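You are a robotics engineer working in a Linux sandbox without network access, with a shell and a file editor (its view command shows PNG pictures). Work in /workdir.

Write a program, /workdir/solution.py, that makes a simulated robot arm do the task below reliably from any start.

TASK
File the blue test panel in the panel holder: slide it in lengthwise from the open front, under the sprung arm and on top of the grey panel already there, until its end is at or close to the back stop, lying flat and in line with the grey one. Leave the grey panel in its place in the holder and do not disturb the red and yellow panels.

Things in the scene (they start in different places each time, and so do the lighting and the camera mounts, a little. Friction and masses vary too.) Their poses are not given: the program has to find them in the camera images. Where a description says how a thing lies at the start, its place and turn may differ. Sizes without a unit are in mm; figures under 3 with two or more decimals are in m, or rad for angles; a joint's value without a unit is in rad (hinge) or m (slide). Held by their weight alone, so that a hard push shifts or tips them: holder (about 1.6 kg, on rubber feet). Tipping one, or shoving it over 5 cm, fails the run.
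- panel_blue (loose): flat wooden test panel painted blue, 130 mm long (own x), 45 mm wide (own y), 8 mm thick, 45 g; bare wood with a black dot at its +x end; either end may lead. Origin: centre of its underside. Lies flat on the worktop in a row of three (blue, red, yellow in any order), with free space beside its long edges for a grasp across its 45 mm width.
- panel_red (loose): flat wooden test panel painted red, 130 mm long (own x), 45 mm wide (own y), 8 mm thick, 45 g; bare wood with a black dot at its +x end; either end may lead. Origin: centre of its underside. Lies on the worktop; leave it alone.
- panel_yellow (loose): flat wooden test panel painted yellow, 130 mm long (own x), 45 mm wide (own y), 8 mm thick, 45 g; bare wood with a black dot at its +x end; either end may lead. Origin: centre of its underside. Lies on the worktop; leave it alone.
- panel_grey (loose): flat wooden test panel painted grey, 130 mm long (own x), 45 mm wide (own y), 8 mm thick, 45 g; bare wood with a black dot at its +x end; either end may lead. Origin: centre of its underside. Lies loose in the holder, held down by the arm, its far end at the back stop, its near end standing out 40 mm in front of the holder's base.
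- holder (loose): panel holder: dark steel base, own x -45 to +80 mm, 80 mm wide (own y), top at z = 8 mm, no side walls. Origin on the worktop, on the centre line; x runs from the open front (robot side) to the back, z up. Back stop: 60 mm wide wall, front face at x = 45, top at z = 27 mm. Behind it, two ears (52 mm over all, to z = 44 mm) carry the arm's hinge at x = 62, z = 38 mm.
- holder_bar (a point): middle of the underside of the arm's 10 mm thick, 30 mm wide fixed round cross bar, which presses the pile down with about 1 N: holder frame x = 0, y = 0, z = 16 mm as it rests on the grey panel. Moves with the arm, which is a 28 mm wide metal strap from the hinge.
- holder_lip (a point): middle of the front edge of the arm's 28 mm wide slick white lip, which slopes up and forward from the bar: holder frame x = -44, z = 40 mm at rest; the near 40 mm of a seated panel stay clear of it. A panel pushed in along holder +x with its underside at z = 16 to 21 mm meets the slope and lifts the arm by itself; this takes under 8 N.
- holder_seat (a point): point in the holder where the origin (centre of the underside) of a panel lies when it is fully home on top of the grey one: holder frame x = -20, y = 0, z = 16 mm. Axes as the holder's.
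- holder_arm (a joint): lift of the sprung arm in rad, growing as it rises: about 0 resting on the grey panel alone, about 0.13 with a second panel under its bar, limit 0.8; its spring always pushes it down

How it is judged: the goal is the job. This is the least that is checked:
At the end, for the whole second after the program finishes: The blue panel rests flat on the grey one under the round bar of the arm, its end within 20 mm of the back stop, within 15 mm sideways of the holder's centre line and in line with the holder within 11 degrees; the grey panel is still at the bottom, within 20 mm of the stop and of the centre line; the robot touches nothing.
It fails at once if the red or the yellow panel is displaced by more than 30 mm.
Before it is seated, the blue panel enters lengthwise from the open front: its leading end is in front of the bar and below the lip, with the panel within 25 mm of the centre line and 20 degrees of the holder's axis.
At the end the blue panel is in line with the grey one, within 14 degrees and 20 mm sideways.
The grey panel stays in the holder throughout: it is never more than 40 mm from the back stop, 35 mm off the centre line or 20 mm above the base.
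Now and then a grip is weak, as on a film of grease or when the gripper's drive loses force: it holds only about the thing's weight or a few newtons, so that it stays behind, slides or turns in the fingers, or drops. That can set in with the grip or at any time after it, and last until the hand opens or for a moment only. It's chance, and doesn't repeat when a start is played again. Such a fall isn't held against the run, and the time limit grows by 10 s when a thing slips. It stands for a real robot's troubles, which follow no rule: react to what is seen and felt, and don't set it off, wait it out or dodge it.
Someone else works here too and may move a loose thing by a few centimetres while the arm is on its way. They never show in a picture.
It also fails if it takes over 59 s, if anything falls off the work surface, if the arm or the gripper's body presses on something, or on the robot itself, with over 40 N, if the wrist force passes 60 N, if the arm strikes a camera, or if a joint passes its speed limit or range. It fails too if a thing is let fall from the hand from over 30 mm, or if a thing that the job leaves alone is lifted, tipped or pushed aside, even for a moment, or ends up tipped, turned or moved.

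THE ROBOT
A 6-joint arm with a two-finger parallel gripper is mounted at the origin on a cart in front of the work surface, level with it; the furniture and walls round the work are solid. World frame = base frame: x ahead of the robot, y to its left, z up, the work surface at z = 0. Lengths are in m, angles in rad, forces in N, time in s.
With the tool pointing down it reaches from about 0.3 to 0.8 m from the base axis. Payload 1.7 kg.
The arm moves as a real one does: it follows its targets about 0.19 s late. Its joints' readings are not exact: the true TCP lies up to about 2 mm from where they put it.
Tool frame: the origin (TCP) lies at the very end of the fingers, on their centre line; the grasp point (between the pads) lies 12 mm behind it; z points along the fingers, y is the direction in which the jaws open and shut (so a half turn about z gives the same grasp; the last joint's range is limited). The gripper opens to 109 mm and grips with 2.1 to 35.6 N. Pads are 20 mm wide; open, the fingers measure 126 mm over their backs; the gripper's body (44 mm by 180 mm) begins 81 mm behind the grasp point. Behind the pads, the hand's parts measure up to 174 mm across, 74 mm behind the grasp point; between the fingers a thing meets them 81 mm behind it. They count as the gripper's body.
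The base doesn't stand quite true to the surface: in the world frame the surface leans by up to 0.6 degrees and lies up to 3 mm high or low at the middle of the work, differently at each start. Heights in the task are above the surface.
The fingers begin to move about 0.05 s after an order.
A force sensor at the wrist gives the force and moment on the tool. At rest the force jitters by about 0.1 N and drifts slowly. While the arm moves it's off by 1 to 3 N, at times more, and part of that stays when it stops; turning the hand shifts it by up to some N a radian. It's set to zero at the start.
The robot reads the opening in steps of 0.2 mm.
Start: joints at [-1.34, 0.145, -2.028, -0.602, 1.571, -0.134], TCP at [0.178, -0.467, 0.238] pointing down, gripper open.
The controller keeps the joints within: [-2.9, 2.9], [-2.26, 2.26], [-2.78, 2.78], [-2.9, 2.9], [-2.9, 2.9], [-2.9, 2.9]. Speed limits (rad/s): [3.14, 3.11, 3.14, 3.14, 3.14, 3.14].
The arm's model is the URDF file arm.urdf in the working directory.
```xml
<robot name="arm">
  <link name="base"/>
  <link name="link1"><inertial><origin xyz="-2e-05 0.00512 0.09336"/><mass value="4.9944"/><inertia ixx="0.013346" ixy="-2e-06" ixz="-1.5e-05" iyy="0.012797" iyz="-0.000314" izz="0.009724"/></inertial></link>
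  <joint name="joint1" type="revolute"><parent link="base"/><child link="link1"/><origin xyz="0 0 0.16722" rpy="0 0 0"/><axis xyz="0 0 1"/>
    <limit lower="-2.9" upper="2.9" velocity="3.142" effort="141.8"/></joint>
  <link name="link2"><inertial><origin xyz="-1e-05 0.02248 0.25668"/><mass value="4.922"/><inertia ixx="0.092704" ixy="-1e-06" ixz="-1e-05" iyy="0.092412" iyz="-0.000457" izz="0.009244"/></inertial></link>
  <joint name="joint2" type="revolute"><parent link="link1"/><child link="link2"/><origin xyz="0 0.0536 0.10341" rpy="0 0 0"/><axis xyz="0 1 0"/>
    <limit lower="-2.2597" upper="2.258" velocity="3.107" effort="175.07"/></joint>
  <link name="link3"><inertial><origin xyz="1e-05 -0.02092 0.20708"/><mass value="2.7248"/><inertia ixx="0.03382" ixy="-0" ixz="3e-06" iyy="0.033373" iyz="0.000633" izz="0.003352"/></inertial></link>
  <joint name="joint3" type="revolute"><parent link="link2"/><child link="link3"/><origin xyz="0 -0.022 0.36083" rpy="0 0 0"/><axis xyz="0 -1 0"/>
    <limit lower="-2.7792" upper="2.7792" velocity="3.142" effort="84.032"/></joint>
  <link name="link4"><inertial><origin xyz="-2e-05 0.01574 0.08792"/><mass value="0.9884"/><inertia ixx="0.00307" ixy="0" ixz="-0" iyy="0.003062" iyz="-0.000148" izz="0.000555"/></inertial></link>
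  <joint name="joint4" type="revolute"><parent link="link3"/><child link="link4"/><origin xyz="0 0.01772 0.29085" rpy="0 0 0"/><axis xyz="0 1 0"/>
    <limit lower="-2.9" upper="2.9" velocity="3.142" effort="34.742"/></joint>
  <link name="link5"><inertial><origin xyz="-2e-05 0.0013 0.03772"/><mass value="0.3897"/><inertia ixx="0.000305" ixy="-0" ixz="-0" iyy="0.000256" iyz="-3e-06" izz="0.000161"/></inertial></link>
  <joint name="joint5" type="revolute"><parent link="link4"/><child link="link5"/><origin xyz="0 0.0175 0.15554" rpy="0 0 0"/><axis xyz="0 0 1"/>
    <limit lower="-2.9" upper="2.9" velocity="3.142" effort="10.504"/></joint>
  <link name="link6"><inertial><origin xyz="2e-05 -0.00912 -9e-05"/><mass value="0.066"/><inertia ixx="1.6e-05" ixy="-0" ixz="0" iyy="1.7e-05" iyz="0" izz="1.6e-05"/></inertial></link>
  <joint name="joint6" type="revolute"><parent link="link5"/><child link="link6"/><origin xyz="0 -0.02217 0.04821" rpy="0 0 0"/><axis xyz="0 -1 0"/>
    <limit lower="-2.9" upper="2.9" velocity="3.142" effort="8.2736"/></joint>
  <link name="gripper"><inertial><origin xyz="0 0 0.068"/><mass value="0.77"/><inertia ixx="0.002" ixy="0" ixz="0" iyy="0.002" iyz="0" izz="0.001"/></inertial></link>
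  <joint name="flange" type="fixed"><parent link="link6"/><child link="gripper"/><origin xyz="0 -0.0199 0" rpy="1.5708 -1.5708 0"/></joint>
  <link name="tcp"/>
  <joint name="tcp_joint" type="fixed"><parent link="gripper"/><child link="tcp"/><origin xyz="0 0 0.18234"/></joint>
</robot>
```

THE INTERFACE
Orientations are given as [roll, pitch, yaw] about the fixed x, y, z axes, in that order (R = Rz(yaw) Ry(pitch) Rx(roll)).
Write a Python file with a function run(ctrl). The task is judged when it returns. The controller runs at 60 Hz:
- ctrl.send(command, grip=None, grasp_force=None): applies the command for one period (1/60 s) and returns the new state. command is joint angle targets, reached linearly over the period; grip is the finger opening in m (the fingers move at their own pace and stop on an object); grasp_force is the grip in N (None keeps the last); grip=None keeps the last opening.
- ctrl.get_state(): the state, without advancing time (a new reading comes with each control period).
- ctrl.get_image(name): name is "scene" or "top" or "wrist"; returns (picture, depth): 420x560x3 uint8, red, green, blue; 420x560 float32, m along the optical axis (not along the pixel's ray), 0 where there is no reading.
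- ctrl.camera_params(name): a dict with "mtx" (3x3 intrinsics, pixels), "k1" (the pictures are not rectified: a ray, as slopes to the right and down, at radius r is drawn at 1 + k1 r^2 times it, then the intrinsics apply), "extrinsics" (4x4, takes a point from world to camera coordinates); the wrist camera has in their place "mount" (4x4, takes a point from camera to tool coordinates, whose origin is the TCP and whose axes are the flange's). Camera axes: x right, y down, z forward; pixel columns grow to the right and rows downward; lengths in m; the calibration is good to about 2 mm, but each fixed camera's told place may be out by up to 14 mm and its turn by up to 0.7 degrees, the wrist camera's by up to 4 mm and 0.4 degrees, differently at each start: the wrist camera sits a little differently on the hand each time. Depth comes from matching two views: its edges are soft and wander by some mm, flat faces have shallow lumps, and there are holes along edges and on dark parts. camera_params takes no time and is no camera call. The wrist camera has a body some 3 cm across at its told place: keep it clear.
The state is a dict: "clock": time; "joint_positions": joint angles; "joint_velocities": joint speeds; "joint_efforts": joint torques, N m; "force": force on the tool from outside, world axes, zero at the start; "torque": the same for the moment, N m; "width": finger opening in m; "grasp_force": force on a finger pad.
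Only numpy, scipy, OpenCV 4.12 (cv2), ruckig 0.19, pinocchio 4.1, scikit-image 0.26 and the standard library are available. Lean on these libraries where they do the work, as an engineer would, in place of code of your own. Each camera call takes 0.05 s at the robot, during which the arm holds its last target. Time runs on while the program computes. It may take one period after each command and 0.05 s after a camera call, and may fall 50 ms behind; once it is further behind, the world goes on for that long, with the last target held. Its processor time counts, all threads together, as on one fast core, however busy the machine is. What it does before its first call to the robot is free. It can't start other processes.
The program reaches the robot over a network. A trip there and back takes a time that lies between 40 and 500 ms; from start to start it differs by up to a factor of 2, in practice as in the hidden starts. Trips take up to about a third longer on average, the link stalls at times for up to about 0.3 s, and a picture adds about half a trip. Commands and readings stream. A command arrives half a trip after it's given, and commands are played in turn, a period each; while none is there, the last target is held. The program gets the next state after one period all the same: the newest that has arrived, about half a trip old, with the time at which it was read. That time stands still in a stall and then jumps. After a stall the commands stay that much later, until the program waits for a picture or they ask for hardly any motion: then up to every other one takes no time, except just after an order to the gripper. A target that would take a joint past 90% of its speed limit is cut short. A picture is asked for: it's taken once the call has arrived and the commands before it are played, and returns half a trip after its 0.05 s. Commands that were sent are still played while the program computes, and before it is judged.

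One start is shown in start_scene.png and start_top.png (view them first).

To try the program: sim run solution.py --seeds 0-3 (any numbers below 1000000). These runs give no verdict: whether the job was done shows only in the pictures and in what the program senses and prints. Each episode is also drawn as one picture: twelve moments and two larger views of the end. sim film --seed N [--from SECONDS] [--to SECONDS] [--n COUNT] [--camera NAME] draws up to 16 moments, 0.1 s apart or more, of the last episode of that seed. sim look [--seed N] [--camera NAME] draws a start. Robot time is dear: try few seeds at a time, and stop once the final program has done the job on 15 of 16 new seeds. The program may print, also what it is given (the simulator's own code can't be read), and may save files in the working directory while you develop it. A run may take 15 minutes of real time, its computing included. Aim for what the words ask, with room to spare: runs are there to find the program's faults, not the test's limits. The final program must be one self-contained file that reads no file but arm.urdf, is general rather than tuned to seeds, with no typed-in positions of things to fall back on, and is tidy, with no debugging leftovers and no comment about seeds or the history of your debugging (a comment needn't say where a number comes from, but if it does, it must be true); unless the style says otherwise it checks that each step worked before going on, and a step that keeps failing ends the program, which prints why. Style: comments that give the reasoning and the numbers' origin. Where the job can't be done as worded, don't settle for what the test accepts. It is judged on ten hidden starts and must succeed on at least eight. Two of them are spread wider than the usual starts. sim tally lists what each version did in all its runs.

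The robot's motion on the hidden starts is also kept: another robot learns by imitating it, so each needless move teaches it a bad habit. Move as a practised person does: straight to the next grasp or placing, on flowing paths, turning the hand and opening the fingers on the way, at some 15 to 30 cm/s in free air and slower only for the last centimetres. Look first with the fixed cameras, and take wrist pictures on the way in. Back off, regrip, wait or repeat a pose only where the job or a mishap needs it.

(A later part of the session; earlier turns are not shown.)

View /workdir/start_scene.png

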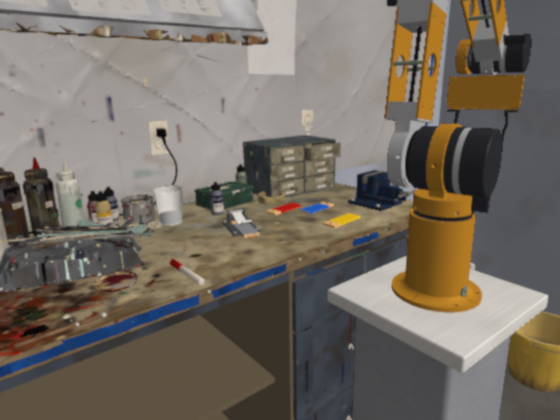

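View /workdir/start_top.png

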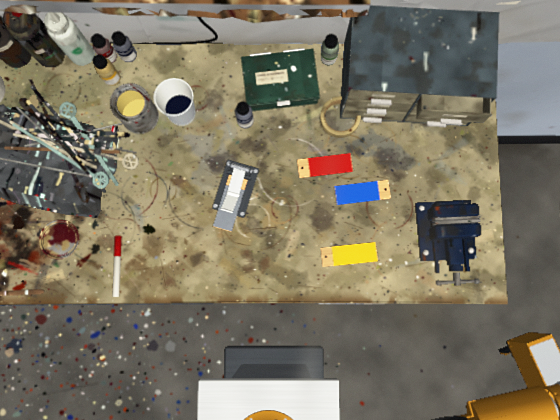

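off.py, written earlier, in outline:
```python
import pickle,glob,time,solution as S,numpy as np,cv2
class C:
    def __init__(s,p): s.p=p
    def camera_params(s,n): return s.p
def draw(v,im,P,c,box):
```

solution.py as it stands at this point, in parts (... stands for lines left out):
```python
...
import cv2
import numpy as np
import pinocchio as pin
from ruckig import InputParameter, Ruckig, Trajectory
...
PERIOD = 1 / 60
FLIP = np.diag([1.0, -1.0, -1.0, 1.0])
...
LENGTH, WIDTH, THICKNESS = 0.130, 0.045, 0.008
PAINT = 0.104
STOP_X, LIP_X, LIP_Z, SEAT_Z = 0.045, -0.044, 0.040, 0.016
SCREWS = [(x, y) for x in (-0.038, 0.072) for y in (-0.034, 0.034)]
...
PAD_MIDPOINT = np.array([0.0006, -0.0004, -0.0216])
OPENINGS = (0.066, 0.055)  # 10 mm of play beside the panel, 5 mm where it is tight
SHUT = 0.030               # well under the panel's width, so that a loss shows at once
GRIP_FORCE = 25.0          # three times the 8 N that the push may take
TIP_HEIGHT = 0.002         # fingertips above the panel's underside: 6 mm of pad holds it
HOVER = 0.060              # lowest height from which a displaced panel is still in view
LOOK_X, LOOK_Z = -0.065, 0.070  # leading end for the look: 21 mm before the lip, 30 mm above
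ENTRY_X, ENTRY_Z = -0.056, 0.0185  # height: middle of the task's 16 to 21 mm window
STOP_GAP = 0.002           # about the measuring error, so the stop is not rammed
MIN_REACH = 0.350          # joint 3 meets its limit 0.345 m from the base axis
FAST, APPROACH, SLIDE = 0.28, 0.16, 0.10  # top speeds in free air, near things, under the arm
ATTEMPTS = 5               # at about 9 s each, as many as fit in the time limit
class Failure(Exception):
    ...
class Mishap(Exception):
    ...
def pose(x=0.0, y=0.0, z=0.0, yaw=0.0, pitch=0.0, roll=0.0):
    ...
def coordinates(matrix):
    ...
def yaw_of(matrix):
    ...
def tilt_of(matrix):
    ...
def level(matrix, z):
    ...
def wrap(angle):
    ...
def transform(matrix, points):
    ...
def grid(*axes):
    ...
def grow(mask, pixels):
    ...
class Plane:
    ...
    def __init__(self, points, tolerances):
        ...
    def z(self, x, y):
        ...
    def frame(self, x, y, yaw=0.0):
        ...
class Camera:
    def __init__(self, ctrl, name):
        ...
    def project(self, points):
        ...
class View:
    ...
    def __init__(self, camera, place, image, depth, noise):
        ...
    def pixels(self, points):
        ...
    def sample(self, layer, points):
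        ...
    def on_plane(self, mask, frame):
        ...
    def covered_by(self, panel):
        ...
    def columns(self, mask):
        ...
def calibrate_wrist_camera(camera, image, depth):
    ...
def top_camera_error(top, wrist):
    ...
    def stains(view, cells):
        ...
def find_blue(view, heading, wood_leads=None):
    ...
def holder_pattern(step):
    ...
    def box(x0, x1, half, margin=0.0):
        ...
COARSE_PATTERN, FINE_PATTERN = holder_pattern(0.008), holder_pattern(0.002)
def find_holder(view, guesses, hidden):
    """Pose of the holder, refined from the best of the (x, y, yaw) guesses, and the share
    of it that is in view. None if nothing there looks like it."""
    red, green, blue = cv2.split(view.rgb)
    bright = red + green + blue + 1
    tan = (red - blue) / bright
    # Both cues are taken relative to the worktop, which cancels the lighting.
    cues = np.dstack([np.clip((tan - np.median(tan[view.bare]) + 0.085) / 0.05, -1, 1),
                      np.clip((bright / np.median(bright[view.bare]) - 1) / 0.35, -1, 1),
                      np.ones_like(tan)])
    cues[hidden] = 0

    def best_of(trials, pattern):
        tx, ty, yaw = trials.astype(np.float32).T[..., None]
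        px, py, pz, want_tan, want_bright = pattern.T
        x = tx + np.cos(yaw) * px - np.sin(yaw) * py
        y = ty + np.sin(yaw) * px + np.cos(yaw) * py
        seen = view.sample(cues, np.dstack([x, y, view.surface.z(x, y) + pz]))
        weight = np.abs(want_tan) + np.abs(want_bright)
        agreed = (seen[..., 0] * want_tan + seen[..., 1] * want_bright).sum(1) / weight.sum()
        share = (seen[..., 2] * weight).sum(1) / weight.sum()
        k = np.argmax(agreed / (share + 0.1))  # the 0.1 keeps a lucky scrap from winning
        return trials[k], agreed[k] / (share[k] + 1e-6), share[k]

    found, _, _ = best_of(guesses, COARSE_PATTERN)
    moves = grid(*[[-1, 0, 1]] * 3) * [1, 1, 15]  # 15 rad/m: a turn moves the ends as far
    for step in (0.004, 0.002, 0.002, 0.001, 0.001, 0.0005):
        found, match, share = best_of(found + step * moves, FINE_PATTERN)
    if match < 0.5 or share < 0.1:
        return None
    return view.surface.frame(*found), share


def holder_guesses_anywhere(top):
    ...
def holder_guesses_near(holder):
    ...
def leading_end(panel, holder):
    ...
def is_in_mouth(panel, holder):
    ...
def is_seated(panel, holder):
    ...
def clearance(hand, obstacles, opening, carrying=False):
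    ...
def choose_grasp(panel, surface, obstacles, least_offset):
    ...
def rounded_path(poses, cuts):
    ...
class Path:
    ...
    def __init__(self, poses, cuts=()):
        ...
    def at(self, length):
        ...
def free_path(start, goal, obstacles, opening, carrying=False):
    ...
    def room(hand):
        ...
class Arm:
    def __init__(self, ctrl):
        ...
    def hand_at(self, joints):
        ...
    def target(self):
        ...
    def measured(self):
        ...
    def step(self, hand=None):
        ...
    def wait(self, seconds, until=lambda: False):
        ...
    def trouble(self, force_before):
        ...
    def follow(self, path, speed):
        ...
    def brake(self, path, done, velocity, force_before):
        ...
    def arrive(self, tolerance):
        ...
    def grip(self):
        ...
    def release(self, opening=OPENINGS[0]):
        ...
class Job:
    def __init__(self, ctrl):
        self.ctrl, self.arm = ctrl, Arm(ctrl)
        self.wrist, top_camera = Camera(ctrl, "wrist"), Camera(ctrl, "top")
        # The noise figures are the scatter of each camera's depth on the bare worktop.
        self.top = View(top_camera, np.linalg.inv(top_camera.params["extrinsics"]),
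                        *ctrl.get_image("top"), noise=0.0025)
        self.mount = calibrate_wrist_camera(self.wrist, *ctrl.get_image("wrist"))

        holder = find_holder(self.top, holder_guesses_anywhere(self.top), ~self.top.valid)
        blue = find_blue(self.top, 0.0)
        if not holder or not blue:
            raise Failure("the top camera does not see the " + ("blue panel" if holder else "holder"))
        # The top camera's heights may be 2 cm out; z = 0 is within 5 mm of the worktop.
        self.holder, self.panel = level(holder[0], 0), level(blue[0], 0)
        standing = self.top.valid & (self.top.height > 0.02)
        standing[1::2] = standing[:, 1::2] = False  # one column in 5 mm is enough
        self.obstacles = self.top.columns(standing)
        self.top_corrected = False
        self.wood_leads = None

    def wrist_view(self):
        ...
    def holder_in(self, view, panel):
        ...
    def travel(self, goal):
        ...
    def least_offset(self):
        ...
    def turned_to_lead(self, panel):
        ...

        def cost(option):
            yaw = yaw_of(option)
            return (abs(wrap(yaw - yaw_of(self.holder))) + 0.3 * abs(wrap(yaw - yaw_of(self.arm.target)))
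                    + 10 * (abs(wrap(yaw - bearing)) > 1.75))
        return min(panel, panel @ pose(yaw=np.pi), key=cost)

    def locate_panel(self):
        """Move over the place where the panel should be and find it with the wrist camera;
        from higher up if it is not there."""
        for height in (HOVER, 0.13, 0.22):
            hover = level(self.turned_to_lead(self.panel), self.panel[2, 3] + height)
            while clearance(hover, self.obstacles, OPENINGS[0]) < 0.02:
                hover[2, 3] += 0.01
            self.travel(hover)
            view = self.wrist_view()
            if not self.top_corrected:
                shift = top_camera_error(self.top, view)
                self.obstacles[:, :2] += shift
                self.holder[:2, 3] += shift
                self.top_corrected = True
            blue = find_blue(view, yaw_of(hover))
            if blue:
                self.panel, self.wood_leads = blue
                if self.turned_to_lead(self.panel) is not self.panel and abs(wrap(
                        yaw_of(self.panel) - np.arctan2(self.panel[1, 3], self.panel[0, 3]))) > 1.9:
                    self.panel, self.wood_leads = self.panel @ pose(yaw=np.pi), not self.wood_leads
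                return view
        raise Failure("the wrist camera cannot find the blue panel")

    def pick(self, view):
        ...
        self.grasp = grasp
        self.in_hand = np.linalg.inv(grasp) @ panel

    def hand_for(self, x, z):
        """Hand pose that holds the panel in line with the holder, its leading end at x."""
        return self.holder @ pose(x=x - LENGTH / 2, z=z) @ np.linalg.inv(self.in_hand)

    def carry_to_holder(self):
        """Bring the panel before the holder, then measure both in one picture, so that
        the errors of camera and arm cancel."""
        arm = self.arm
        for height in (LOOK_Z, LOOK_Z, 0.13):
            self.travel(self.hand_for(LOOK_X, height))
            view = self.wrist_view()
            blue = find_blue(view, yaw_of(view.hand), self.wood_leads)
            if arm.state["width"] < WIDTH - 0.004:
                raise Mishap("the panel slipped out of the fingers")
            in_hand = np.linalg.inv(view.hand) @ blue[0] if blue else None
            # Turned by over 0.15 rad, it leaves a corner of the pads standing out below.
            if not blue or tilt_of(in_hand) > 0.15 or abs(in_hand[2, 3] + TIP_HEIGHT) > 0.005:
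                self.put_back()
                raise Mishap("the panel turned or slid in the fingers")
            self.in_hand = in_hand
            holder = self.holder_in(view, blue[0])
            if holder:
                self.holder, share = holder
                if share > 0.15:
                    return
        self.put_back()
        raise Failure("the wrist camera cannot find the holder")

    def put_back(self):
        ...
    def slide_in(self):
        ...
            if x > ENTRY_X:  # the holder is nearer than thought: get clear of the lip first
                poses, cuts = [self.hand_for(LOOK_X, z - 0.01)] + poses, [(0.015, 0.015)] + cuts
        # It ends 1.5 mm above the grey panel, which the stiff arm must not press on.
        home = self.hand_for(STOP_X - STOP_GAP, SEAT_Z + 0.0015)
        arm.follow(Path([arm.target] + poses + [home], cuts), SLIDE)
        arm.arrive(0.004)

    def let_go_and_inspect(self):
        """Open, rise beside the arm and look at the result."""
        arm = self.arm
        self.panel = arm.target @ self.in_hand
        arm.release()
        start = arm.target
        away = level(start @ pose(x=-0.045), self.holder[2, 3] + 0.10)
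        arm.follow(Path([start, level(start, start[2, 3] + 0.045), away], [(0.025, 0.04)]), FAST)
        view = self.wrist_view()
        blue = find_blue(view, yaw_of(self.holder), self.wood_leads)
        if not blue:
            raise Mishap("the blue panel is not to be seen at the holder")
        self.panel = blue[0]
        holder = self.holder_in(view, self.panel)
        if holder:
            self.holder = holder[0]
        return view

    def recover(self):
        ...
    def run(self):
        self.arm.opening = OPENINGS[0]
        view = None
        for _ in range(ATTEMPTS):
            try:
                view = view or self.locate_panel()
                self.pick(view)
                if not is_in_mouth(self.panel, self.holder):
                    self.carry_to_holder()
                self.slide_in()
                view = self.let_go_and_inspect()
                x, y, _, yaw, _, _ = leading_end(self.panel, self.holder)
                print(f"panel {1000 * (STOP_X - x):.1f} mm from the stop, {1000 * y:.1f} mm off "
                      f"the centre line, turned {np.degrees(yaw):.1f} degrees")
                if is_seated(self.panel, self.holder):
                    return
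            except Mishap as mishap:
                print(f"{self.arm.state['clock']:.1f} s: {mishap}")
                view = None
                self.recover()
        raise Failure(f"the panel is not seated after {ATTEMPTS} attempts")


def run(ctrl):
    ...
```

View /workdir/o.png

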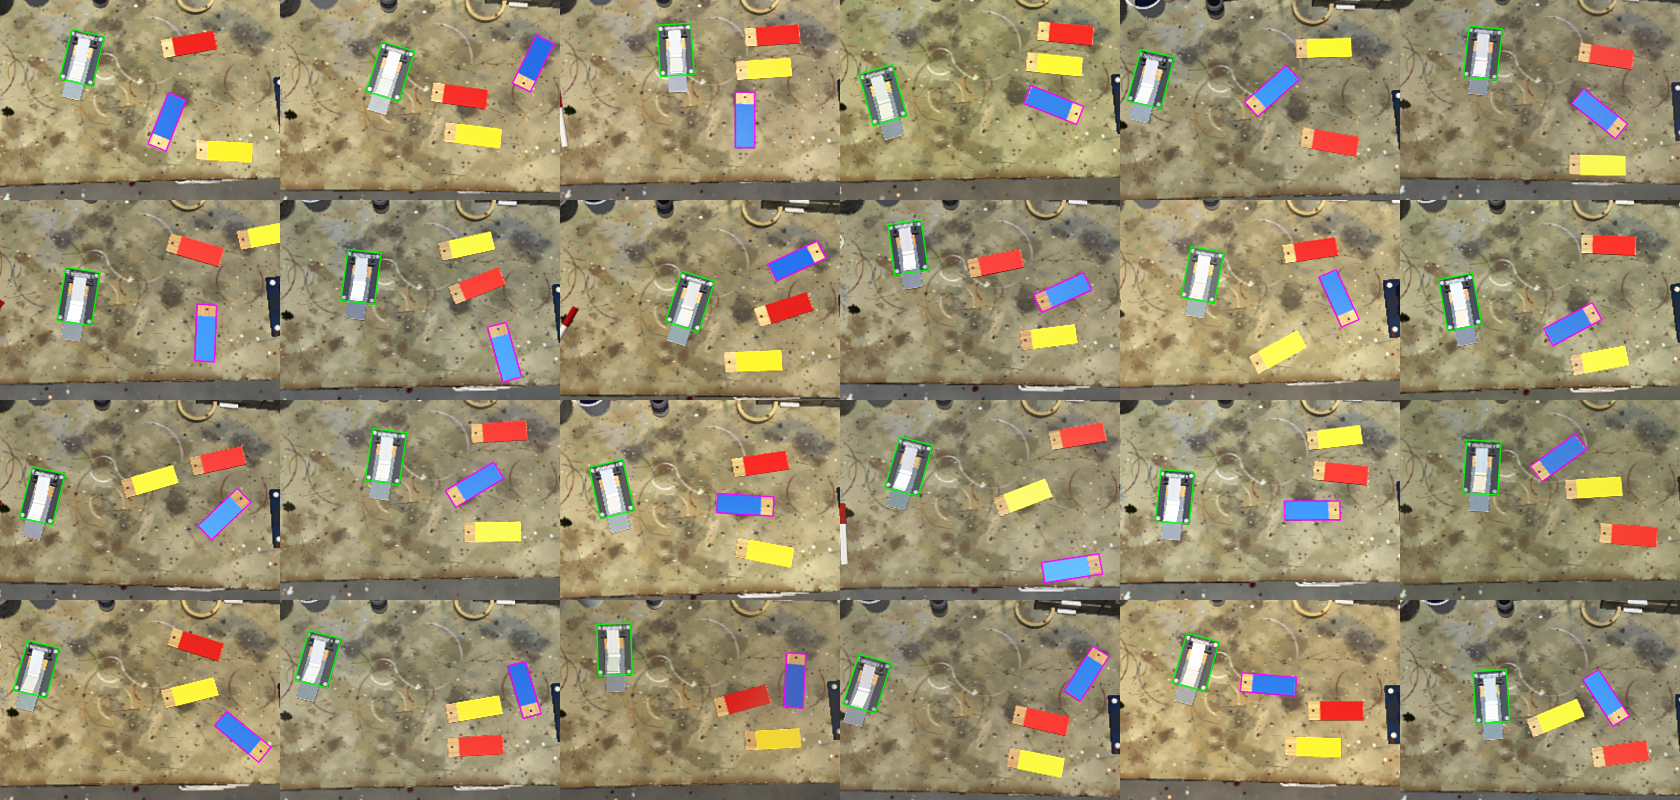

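```bash
cd /workdir; python - <<'E'
s=open('solution.py').read()
s=s.replace("    cues[hidden] = 0\n","    cues[hidden] = 0\n    cues = cv2.GaussianBlur(cues, (0, 0), 1.2)  # lets edges count between the pattern's points\n")
open('solution.py','w').write(s)
E
cat > dbg_tail.py <<'E'

import pickle, time
_run = run
class _P:
    def __init__(s,c): s.c=c; s.log=[]; s.pics=[]
    def send(s,q,**k): st=s.c.send(q,**k); s.log.append((np.array(q),k,st)); return st
    def get_state(s): return s.c.get_state()
    def camera_params(s,n): return s.c.camera_params(n)
    def get_image(s,n): r=s.c.get_image(n); s.pics.append((n,r,s.c.camera_params(n),s.c.get_state(),len(s.log))); return r
def _trace(name,after):
    f=getattr(Job,name)
    def g(self,*a):
        t=self.arm.state['clock']; n=len(self.ctrl.log)
        r=f(self,*a); F=np.array([l[2]['force'] for l in self.ctrl.log[n:]])
        print(f"  {name} {t:.2f}-{self.arm.state['clock']:.2f} dF={np.linalg.norm(F-F[0],axis=1).max():.1f}",after(self)); return r
    setattr(Job,name,g)
_c=lambda m:(coordinates(m)*[1e3,1e3,1e3,57.3,57.3,57.3]).round(1).tolist()
_trace('locate_panel',lambda s:(_c(s.panel),s.wood_leads,'holder',_c(s.holder)[:4]))
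_trace('pick',lambda s:(_c(s.in_hand)[:3],s.arm.state['width'],round(s.arm.state['grasp_force'],1),_c(s.arm.measured)[2]))
_trace('carry_to_holder',lambda s:(_c(s.in_hand),_c(s.holder)))
_trace('slide_in',lambda s:'')
_trace('let_go_and_inspect',lambda s:(_c(np.linalg.inv(s.holder)@s.panel),_c(s.holder)))
def run(ctrl):
    p=_P(ctrl)
    try: _run(p)
    finally:
        f="data/r_%d.pkl"%(time.time_ns()//10**6%10**9); pickle.dump((p.log,p.pics),open(f,'wb')); print(f)
E
cat > go.sh <<'E'
cat solution.py dbg_tail.py $2 > dbg.py; sim run dbg.py --seeds $1
E
sh go.sh 0-3
```

```text
seed 0: ran (1.92 s, 0.2 s of it while the program computed)
  peaks (forces smoothed over 0.04 s; joint_speed as a share of its limit): {'wrist_N': 0.09, 'joint_speed': 0.0}
  printed:
    stopped: no clear path for the hand
    data/r_213477965.pkl
seed 1: ran (2.18 s, 0.21 s of it while the program computed)
  peaks (forces smoothed over 0.04 s; joint_speed as a share of its limit): {'wrist_N': 0.01, 'joint_speed': 0.0}
  printed:
    stopped: no clear path for the hand
    data/r_213478044.pkl
seed 2: ran (2.06 s, 0.2 s of it while the program computed)
  peaks (forces smoothed over 0.04 s; joint_speed as a share of its limit): {'wrist_N': 0.01, 'joint_speed': 0.0}
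  printed:
    stopped: no clear path for the hand
    data/r_213477980.pkl
seed 3: ran (2.23 s, 0.25 s of it while the program computed)
  peaks (forces smoothed over 0.04 s; joint_speed as a share of its limit): {'wrist_N': 0.07, 'joint_speed': 0.0}
  printed:
    stopped: no clear path for the hand
    data/r_213478053.pkl
4 run
```

```bash
cd /workdir; python - <<'E'
s=open('solution.py').read()
s=s.replace("""        standing[1::2] = standing""","""        standing &= self.top.points[..., 0] > self.arm.target[0, 3] + 0.13  # not the robot itself
        standing[1::2] = standing""")
open('solution.py','w').write(s)
E
sh go.sh 0-3
```

```text
seed 0: ran (12.32 s, 0.47 s of it while the program computed)
  peaks (forces smoothed over 0.04 s; joint_speed as a share of its limit): {'wrist_N': 4.51, 'joint_speed': 0.24}
  printed:
      locate_panel 0.00-3.47 dF=2.8 ([620.0, -281.3, 3.1, -26.1, -0.2, 0.4], False, 'holder', [585.0, 60.2, 0.0, -17.2])
      pick 3.47-4.78 dF=1.9 ([0.0, 0.0, -2.0], 0.04446, 25.0, 5.2)
      carry_to_holder 4.78-7.33 dF=3.3 ([-1.0, 0.8, -1.8, 0.0, -0.1, 0.5], [579.0, 61.7, 5.2, -15.9, -0.1, 0.5])
      slide_in 7.33-9.34 dF=6.8 
      let_go_and_inspect 9.34-10.88 dF=3.7 ([-23.4, 2.0, 16.4, 0.1, 0.0, 0.0], [576.0, 61.2, 4.9, -15.9, 0.1, 0.4])
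    panel 3.4 mm from the stop, 2.1 mm off the centre line, turned 0.1 degrees
    done: the blue panel is filed
    data/r_213518609.pkl
seed 1: ran (13.46 s, 0.4 s of it while the program computed)
  peaks (forces smoothed over 0.04 s; joint_speed as a share of its limit): {'wrist_N': 6.05, 'joint_speed': 0.39}
  printed:
      locate_panel 0.00-4.03 dF=2.9 ([489.0, -212.1, 1.1, 68.1, 0.6, 0.3], False, 'holder', [501.1, 179.7, 0.0, 15.5])
      pick 4.03-5.40 dF=1.5 ([-0.0, 0.0, -2.0], 0.04465, 25.1, 4.2)
      carry_to_holder 5.40-8.07 dF=5.5 ([-1.5, 0.2, -2.4, -0.1, 0.3, 0.0], [499.1, 182.7, 1.3, 15.5, 0.3, -0.0])
      slide_in 8.07-10.21 dF=5.0 
      let_go_and_inspect 10.21-11.96 dF=3.1 ([-22.4, 3.0, 16.5, -0.6, 0.0, 0.0], [496.1, 178.2, 0.5, 15.9, 0.7, -0.0])
    panel 2.4 mm from the stop, 2.4 mm off the centre line, turned -0.6 degrees
    done: the blue panel is filed
    data/r_213518464.pkl
seed 2: ran (12.11 s, 0.37 s of it while the program computed)
  peaks (forces smoothed over 0.04 s; joint_speed as a share of its limit): {'wrist_N': 6.28, 'joint_speed': 0.22}; upsets: ['panel_blue was moved 19 mm at 2.6 s']
  printed:
      locate_panel 0.00-3.56 dF=2.3 ([474.0, -99.1, 0.7, -23.2, -0.2, 0.0], False, 'holder', [601.4, 112.7, 0.0, -14.6])
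      pick 3.56-4.89 dF=1.6 ([0.0, 0.0, -2.0], 0.044270000000000004, 25.0, 3.8)
      carry_to_holder 4.89-7.03 dF=5.4 ([-1.5, 0.2, -3.2, -0.2, -0.1, 0.0], [598.4, 115.2, 2.2, -13.9, -0.1, 0.1])
      slide_in 7.03-9.06 dF=6.8 
      let_go_and_inspect 9.06-10.67 dF=3.8 ([-22.6, 3.6, 16.3, 0.1, 0.0, -0.0], [594.9, 112.2, 3.0, -13.9, -0.0, 0.0])
    panel 2.6 mm from the stop, 3.7 mm off the centre line, turned 0.1 degrees
    done: the blue panel is filed
    data/r_213518836.pkl
seed 3: ran (12.5 s, 0.43 s of it while the program computed)
  peaks (forces smoothed over 0.04 s; joint_speed as a share of its limit): {'wrist_N': 6.99, 'joint_speed': 0.24}; upsets: ['panel_blue was moved 25 mm at 2.3 s']
  printed:
      locate_panel 0.00-3.75 dF=2.5 ([450.3, -104.8, -2.9, -1.5, -0.6, 0.1], True, 'holder', [616.4, 33.2, 0.0, 3.0])
      pick 3.75-5.18 dF=1.8 ([0.0, 0.0, -2.0], 0.04655, 0.4, 0.3)
      carry_to_holder 5.18-6.98 dF=6.4 ([-2.6, 0.7, -2.2, -0.0, -0.5, 0.0], [616.4, 35.7, -1.0, 3.0, -0.5, 0.1])
      slide_in 6.98-9.21 dF=5.1 
      let_go_and_inspect 9.21-11.02 dF=2.4 ([-19.8, 3.1, 16.5, -0.5, 0.0, 0.0], [612.4, 31.7, -0.7, 3.4, -0.4, 0.1])
    panel -0.2 mm from the stop, 2.5 mm off the centre line, turned -0.5 degrees
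    done: the blue panel is filed
    data/r_213517912.pkl
seed 0 drawn, picture: /workdir/pics/film_36_0.png
seed 1 drawn, picture: /workdir/pics/film_36_1.png
seed 2 drawn, picture: /workdir/pics/film_36_2.png
seed 3 drawn, picture: /workdir/pics/film_36_3.png
4 run
```

View /workdir/pics/film_36_2.png

```bash
cd /workdir; cat > show.py <<'E'
import sys,pickle,numpy as np,cv2
rows=[]
for f in sys.argv[1:]:
    log,pics=pickle.load(open(f,'rb'));ims=[p[1][0] for p in pics[2:]]
    while len(ims)%3: ims.append(ims[0]*0)
    rows+=[np.hstack(ims[i:i+3]) for i in range(0,len(ims),3)]
cv2.imwrite('o.png',np.vstack(rows)[:,:,::-1])
E
python show.py data/r_213518609.pkl data/r_213518836.pkl data/r_213517912.pkl
cat > tr.py <<'E'
import sys,pickle,numpy as np
from off import A,S
log,pics=pickle.load(open(sys.argv[1],'rb'));t0,t1,n=map(float,sys.argv[2:5])
for q,k,s in log[::int(n)]:
    if t0<=s['clock']<=t1: print('%.2f'%s['clock'],(S.coordinates(A.hand_at(q))[:4]*[1e3,1e3,1e3,57.3]).round(1),(S.coordinates(A.hand_at(s['joint_positions']))*[1e3,1e3,1e3,57.3,57.3,57.3]).round(1),s['force'].round(1),round(s['width']*1e3,1),round(s['grasp_force'],1),k['grip'])
E
python tr.py data/r_213518836.pkl 3.2 11 6
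```

View /workdir/o.png

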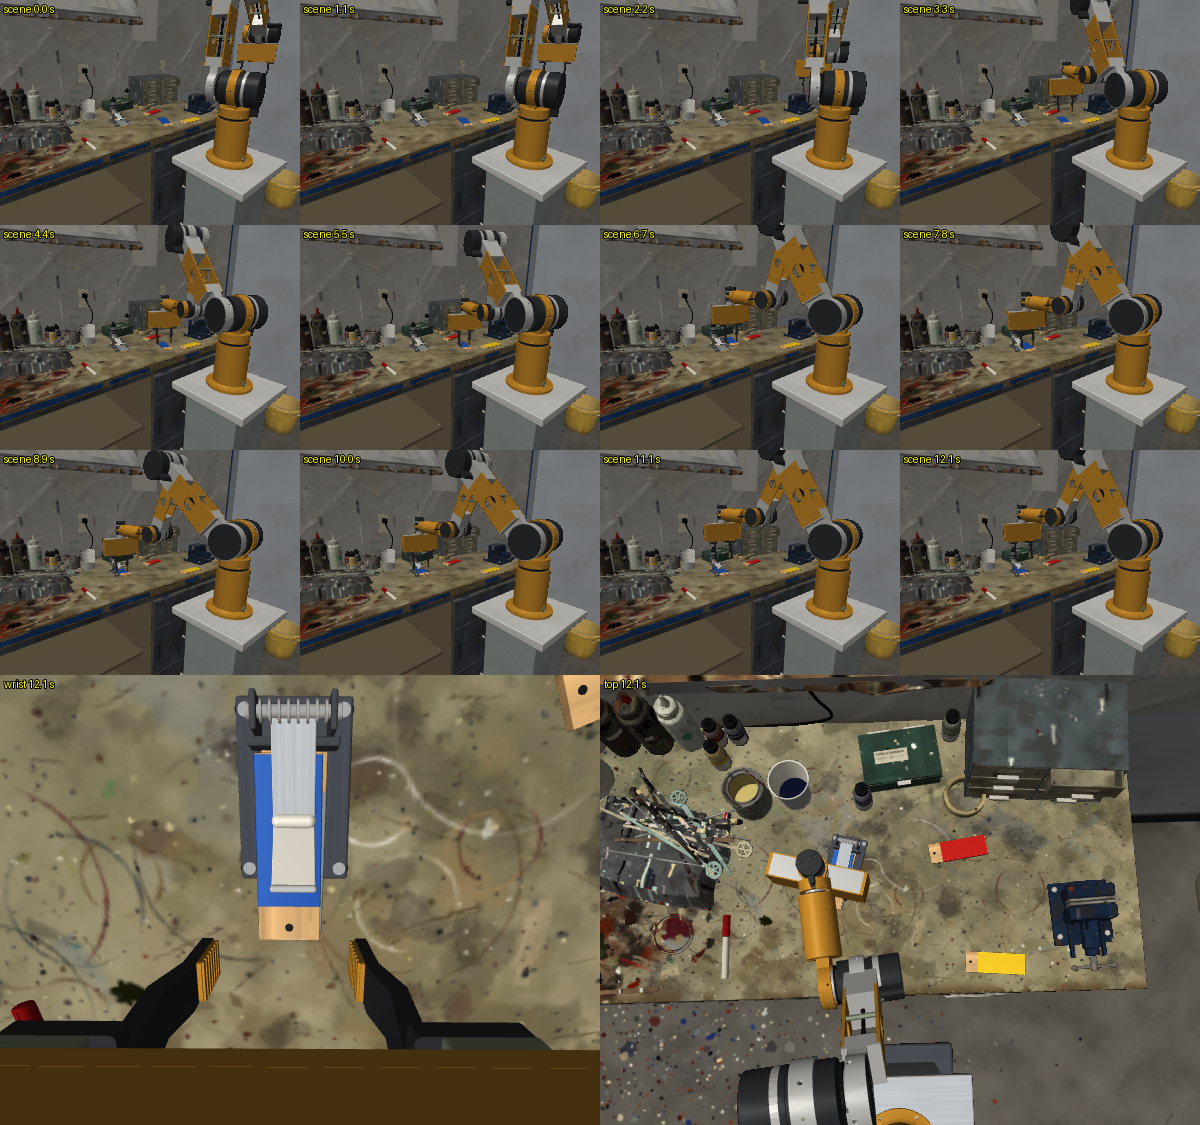

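```text
3.20 [467.5 -87.5  60.  -23.8] [ 4.533e+02 -1.018e+02  6.730e+01 -2.540e+01  3.000e-01 -0.000e+00] [-0.3  0.1  0.1] 65.9 0.0 0.066
3.58 [467.5 -87.5  60.  -23.8] [466.7 -88.3  60.7 -23.9  -0.    0. ] [0.2 0.2 0.2] 65.9 0.0 0.066
3.67 [467.8 -87.9  59.2 -23.8] [467.1 -88.1  60.5 -23.9  -0.    0. ] [-0.1 -0.2  0.2] 65.9 0.0 0.066
3.75 [469.  -90.1  54.9 -23.7] [467.3 -87.9  60.4 -23.8  -0.    0. ] [-0.1  0.1  0.3] 65.9 0.0 0.066
3.86 [471.3 -94.4  45.1 -23.4] [467.4 -87.8  60.2 -23.8  -0.    0. ] [-0.  -0.1  0.3] 65.9 0.0 0.066
3.98 [473.5 -98.2  31.6 -23.3] [ 4.681e+02 -8.800e+01  5.940e+01 -2.380e+01 -1.000e-01  0.000e+00] [-0.1  0.3  0.4] 65.9 0.0 0.066
4.08 [474.  -99.   17.8 -23.2] [ 4.70e+02 -8.89e+01  5.56e+01 -2.36e+01 -2.00e-01  0.00e+00] [ 0.4 -0.2  0.2] 65.9 0.0 0.066
4.17 [474.  -99.1   7.6 -23.2] [ 4.716e+02 -9.140e+01  4.870e+01 -2.340e+01 -2.000e-01  0.000e+00] [-1.4  0.5  0.5] 65.9 0.0 0.066
4.27 [474.  -99.1   3.3 -23.2] [ 4.732e+02 -9.460e+01  3.890e+01 -2.330e+01 -2.000e-01  0.000e+00] [0.8 0.3 0.2] 65.9 0.0 0.066
4.38 [474.  -99.1   2.7 -23.2] [ 4.739e+02 -9.670e+01  2.480e+01 -2.320e+01 -1.000e-01  0.000e+00] [-0.9 -0.1 -0. ] 65.9 0.0 0.066
4.48 [474.  -99.1   2.7 -23.2] [ 4.734e+02 -9.720e+01  1.210e+01 -2.320e+01  1.000e-01 -0.000e+00] [-0.7  0.5  0.3] 65.9 0.0 0.066
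4.55 [474.  -99.1   2.7 -23.2] [ 4.731e+02 -9.730e+01  6.900e+00 -2.310e+01  1.000e-01 -0.000e+00] [-0.   0.4 -0.6] 65.9 0.0 0.03
4.67 [474.  -99.1   2.7 -23.2] [473.5 -98.    3.6 -23.2   0.   -0. ] [0.2 0.2 0.1] 65.9 0.0 0.03
4.73 [474.  -99.1   2.7 -23.2] [ 4.74e+02 -9.85e+01  3.50e+00 -2.32e+01 -1.00e-01  0.00e+00] [0.4 0.  0.4] 62.5 0.0 0.03
4.73 [474.  -99.1   2.7 -23.2] [ 4.74e+02 -9.85e+01  3.50e+00 -2.32e+01 -1.00e-01  0.00e+00] [0.4 0.  0.4] 62.5 0.0 0.03
4.98 [474.  -99.1   3.1 -23.2] [ 4.746e+02 -9.920e+01  3.700e+00 -2.320e+01 -3.000e-01  0.000e+00] [-0.6  0.5  2.5] 44.3 25.0 0.03
5.08 [474.  -99.1   6.3 -23.2] [ 4.747e+02 -9.930e+01  3.700e+00 -2.320e+01 -3.000e-01  0.000e+00] [-1.1  0.5  4.9] 44.3 25.0 0.03
5.18 [474.  -99.1  15.6 -23.2] [ 4.748e+02 -9.930e+01  3.700e+00 -2.320e+01 -3.000e-01  0.000e+00] [-1.2  0.8  6. ] 44.3 25.0 0.03
5.28 [474.  -98.8  32.  -23.2] [ 4.748e+02 -9.930e+01  3.700e+00 -2.320e+01 -3.000e-01  0.000e+00] [-1.4  0.8  6.4] 44.3 25.0 0.03
5.35 [474.1 -90.5  53.  -22.9] [ 4.748e+02 -9.930e+01  3.700e+00 -2.320e+01 -3.000e-01  0.000e+00] [-1.3  0.9  6.2] 44.3 25.0 0.03
5.47 [474.2 -67.9  67.  -22.1] [ 4.748e+02 -9.930e+01  4.000e+00 -2.320e+01 -3.000e-01  0.000e+00] [ 0.3  0.1 -0.6] 44.3 25.0 0.03
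5.58 [474.4 -40.5  71.7 -21.2] [ 4.747e+02 -9.930e+01  9.600e+00 -2.320e+01 -1.000e-01  0.000e+00] [-0.9  1.  -0.9] 44.3 25.0 0.03
5.68 [474.6 -12.7  72.  -20.2] [ 4.755e+02 -9.950e+01  2.270e+01 -2.320e+01 -1.000e-01  0.000e+00] [ 0.9 -0.1 -1.6] 44.3 25.0 0.03
5.75 [474.7  15.1  72.  -19.2] [ 4.758e+02 -9.840e+01  3.430e+01 -2.320e+01 -2.000e-01  0.000e+00] [ 0.5 -1.2 -0.9] 44.3 25.0 0.03
5.87 [474.9  43.   72.  -18.2] [ 4.776e+02 -8.520e+01  5.570e+01 -2.290e+01 -5.000e-01  1.000e-01] [-0.4 -2.6 -0.1] 44.3 25.0 0.03
5.97 [475.1  70.8  72.  -17.2] [ 4.789e+02 -6.370e+01  6.750e+01 -2.210e+01 -7.000e-01  1.000e-01] [-1.   0.3  0. ] 44.3 25.0 0.03
6.08 [475.3  97.3  72.  -16.3] [ 4.791e+02 -3.320e+01  7.230e+01 -2.100e+01 -7.000e-01  1.000e-01] [-1.3 -0.4  0.1] 44.3 25.0 0.03
6.18 [475.4 119.3  72.  -15.5] [ 4.79e+02 -5.70e+00  7.30e+01 -2.00e+01 -5.00e-01  1.00e-01] [-0.2  1.  -0.4] 44.3 25.0 0.03
6.24 [475.5 134.5  72.  -15. ] [ 4.784e+02  1.050e+01  7.270e+01 -1.940e+01 -4.000e-01  1.000e-01] [-0.5 -0.5 -0.4] 44.3 25.0 0.03
6.38 [475.5 142.7  72.  -14.7] [ 4.762e+02  5.000e+01  7.210e+01 -1.800e+01 -1.000e-01  1.000e-01] [-0.6  0.6 -1.9] 44.3 25.0 0.03
6.47 [475.6 145.3  72.  -14.6] [ 4.772e+02  7.470e+01  7.370e+01 -1.710e+01 -3.000e-01  1.000e-01] [1.  1.2 0.5] 44.3 25.0 0.03
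6.54 [475.6 145.5  72.  -14.6] [ 4.777e+02  9.140e+01  7.460e+01 -1.650e+01 -4.000e-01  2.000e-01] [ 1.5 -0.  -0.6] 44.3 25.0 0.03
7.12 [475.6 145.5  72.  -14.6] [475.8 144.4  72.3 -14.7  -0.    0. ] [ 0.2  0.1 -0.5] 44.3 25.0 0.03
7.22 [475.7 145.5  71.1 -14.6] [475.8 144.8  72.2 -14.7  -0.    0. ] [ 0.   0.2 -0.5] 44.3 25.0 0.03
7.32 [476.4 145.3  66.3 -14.5] [475.7 145.1  72.1 -14.6  -0.    0. ] [-0.5  0.  -0.6] 44.3 25.0 0.03
7.39 [477.6 144.9  57.4 -14.3] [475.6 145.3  72.  -14.6   0.    0. ] [-0.3  0.2 -0.4] 44.3 25.0 0.03
7.50 [478.9 144.6  47.5 -14.2] [ 4.751e+02  1.453e+02  7.030e+01 -1.460e+01  2.000e-01 -0.000e+00] [ 0.3  0.1 -0.2] 44.3 25.0 0.03
7.62 [480.7 144.1  37.7 -14. ] [ 4.755e+02  1.454e+02  6.560e+01 -1.460e+01  2.000e-01 -1.000e-01] [ 0.2 -0.3  0.3] 44.3 25.0 0.03
7.70 [485.4 142.9  29.1 -13.8] [ 4.767e+02  1.456e+02  5.990e+01 -1.440e+01  1.000e-01 -0.000e+00] [ 0.1  0.5 -0.5] 44.3 25.0 0.03
7.83 [493.7 140.8  24.2 -13.7] [ 4.778e+02  1.457e+02  4.810e+01 -1.410e+01  2.000e-01 -0.000e+00] [-0.8 -0.5 -0. ] 44.3 25.0 0.03
7.92 [503.3 138.5  23.4 -13.7] [ 4.794e+02  1.458e+02  3.830e+01 -1.390e+01  2.000e-01 -1.000e-01] [-0.7  0.1 -0.2] 44.3 25.0 0.03
8.02 [513.  136.1  23.3 -13.7] [ 4.831e+02  1.450e+02  3.040e+01 -1.370e+01  3.000e-01 -1.000e-01] [-0.4  0.3 -0.3] 44.3 25.0 0.03
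8.12 [522.7 133.7  23.2 -13.7] [ 4.907e+02  1.428e+02  2.540e+01 -1.360e+01  2.000e-01 -0.000e+00] [ 0.1  0.3 -0.2] 44.3 25.0 0.03
8.22 [532.4 131.3  23.1 -13.7] [ 5.016e+02  1.403e+02  2.550e+01 -1.370e+01 -4.000e-01  2.000e-01] [-0.3 -0.1 -0.4] 44.3 25.0 0.03
8.32 [542.1 128.9  23.1 -13.7] [ 5.117e+02  1.373e+02  2.500e+01 -1.370e+01 -3.000e-01  2.000e-01] [-0.2  0.2 -0.6] 44.3 25.0 0.03
8.43 [551.9 126.5  23.  -13.7] [ 5.209e+02  1.348e+02  2.460e+01 -1.370e+01 -3.000e-01  2.000e-01] [-0.6 -0.1 -2. ] 44.3 25.0 0.03
8.52 [561.6 124.   22.9 -13.7] [ 5.288e+02  1.327e+02  2.390e+01 -1.370e+01 -2.000e-01  1.000e-01] [-1.8  0.2 -1.8] 44.3 25.0 0.03
8.61 [570.8 121.8  22.8 -13.7] [ 5.372e+02  1.306e+02  2.350e+01 -1.370e+01 -2.000e-01  1.000e-01] [-0.8  0.7 -2.9] 44.3 25.0 0.03
8.72 [576.7 120.3  22.8 -13.7] [ 5.490e+02  1.278e+02  2.390e+01 -1.370e+01 -3.000e-01  1.000e-01] [ 0.6  0.1 -3.5] 44.3 25.0 0.03
8.82 [578.3 119.9  22.8 -13.7] [ 5.585e+02  1.254e+02  2.370e+01 -1.370e+01 -3.000e-01  1.000e-01] [-0.8 -0.2 -2.6] 44.3 25.0 0.03
8.93 [578.4 119.9  22.8 -13.7] [ 5.675e+02  1.231e+02  2.360e+01 -1.370e+01 -3.000e-01  1.000e-01] [-0.5  0.5 -2.7] 44.3 25.0 0.03
8.98 [578.4 119.9  22.8 -13.7] [ 5.715e+02  1.220e+02  2.340e+01 -1.370e+01 -2.000e-01  1.000e-01] [-0.5  0.1 -2.3] 44.3 25.0 0.03
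9.12 [578.4 119.9  22.8 -13.7] [ 5.764e+02  1.205e+02  2.300e+01 -1.370e+01 -2.000e-01  1.000e-01] [-0.3  0.3 -2.2] 44.3 25.0 0.066
9.20 [578.4 119.9  22.8 -13.7] [ 5.774e+02  1.202e+02  2.290e+01 -1.370e+01 -1.000e-01  1.000e-01] [-0.3  0.4 -2.7] 44.3 25.0 0.066
9.32 [578.4 119.9  22.8 -13.7] [ 5.786e+02  1.201e+02  2.340e+01 -1.370e+01 -2.000e-01  1.000e-01] [-0.1  0.  -0. ] 50.5 0.0 0.066
9.40 [578.4 119.9  23.7 -13.7] [ 5.791e+02  1.201e+02  2.380e+01 -1.370e+01 -3.000e-01  1.000e-01] [0.1 0.3 0.4] 61.8 0.0 0.066
9.48 [578.4 119.9  28.7 -13.7] [ 5.788e+02  1.200e+02  2.350e+01 -1.370e+01 -2.000e-01  1.000e-01] [-0.2  0.3 -0. ] 65.2 0.0 0.066
9.58 [578.4 119.9  40.4 -13.7] [ 5.787e+02  1.200e+02  2.340e+01 -1.370e+01 -1.000e-01  1.000e-01] [0.1 0.1 0. ] 65.9 0.0 0.066
9.62 [575.7 120.5  57.4 -13.7] [ 5.787e+02  1.199e+02  2.330e+01 -1.370e+01 -1.000e-01  1.000e-01] [-0.1  0.1 -0. ] 65.9 0.0 0.066
9.78 [565.8 123.   74.3 -13.7] [ 5.770e+02  1.198e+02  2.260e+01 -1.370e+01  3.000e-01 -1.000e-01] [-0.4 -0.1 -0.7] 65.9 0.0 0.066
9.92 [553.  126.1  87.5 -13.7] [ 5.777e+02  1.198e+02  3.000e+01 -1.370e+01  2.000e-01 -0.000e+00] [-0.3 -0.4 -0.3] 65.9 0.0 0.066
9.99 [542.1 128.8  96.3 -13.7] [ 5.782e+02  1.199e+02  3.760e+01 -1.370e+01  1.000e-01 -0.000e+00] [-0.6  0.6 -0. ] 65.9 0.0 0.066
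10.12 [536.4 130.2 100.8 -13.7] [ 5.764e+02  1.197e+02  5.720e+01 -1.370e+01 -2.000e-01  1.000e-01] [ 0.5 -0.6 -0.5] 65.9 0.0 0.066
10.21 [534.7 130.6 102.1 -13.7] [ 5.695e+02  1.205e+02  7.200e+01 -1.380e+01 -3.000e-01  1.000e-01] [-0.  -0.4  0.1] 65.9 0.0 0.066
10.30 [534.7 130.6 102.2 -13.7] [ 5.601e+02  1.229e+02  8.480e+01 -1.380e+01 -4.000e-01  2.000e-01] [ 0.7 -0.4 -0.4] 65.9 0.0 0.066
```

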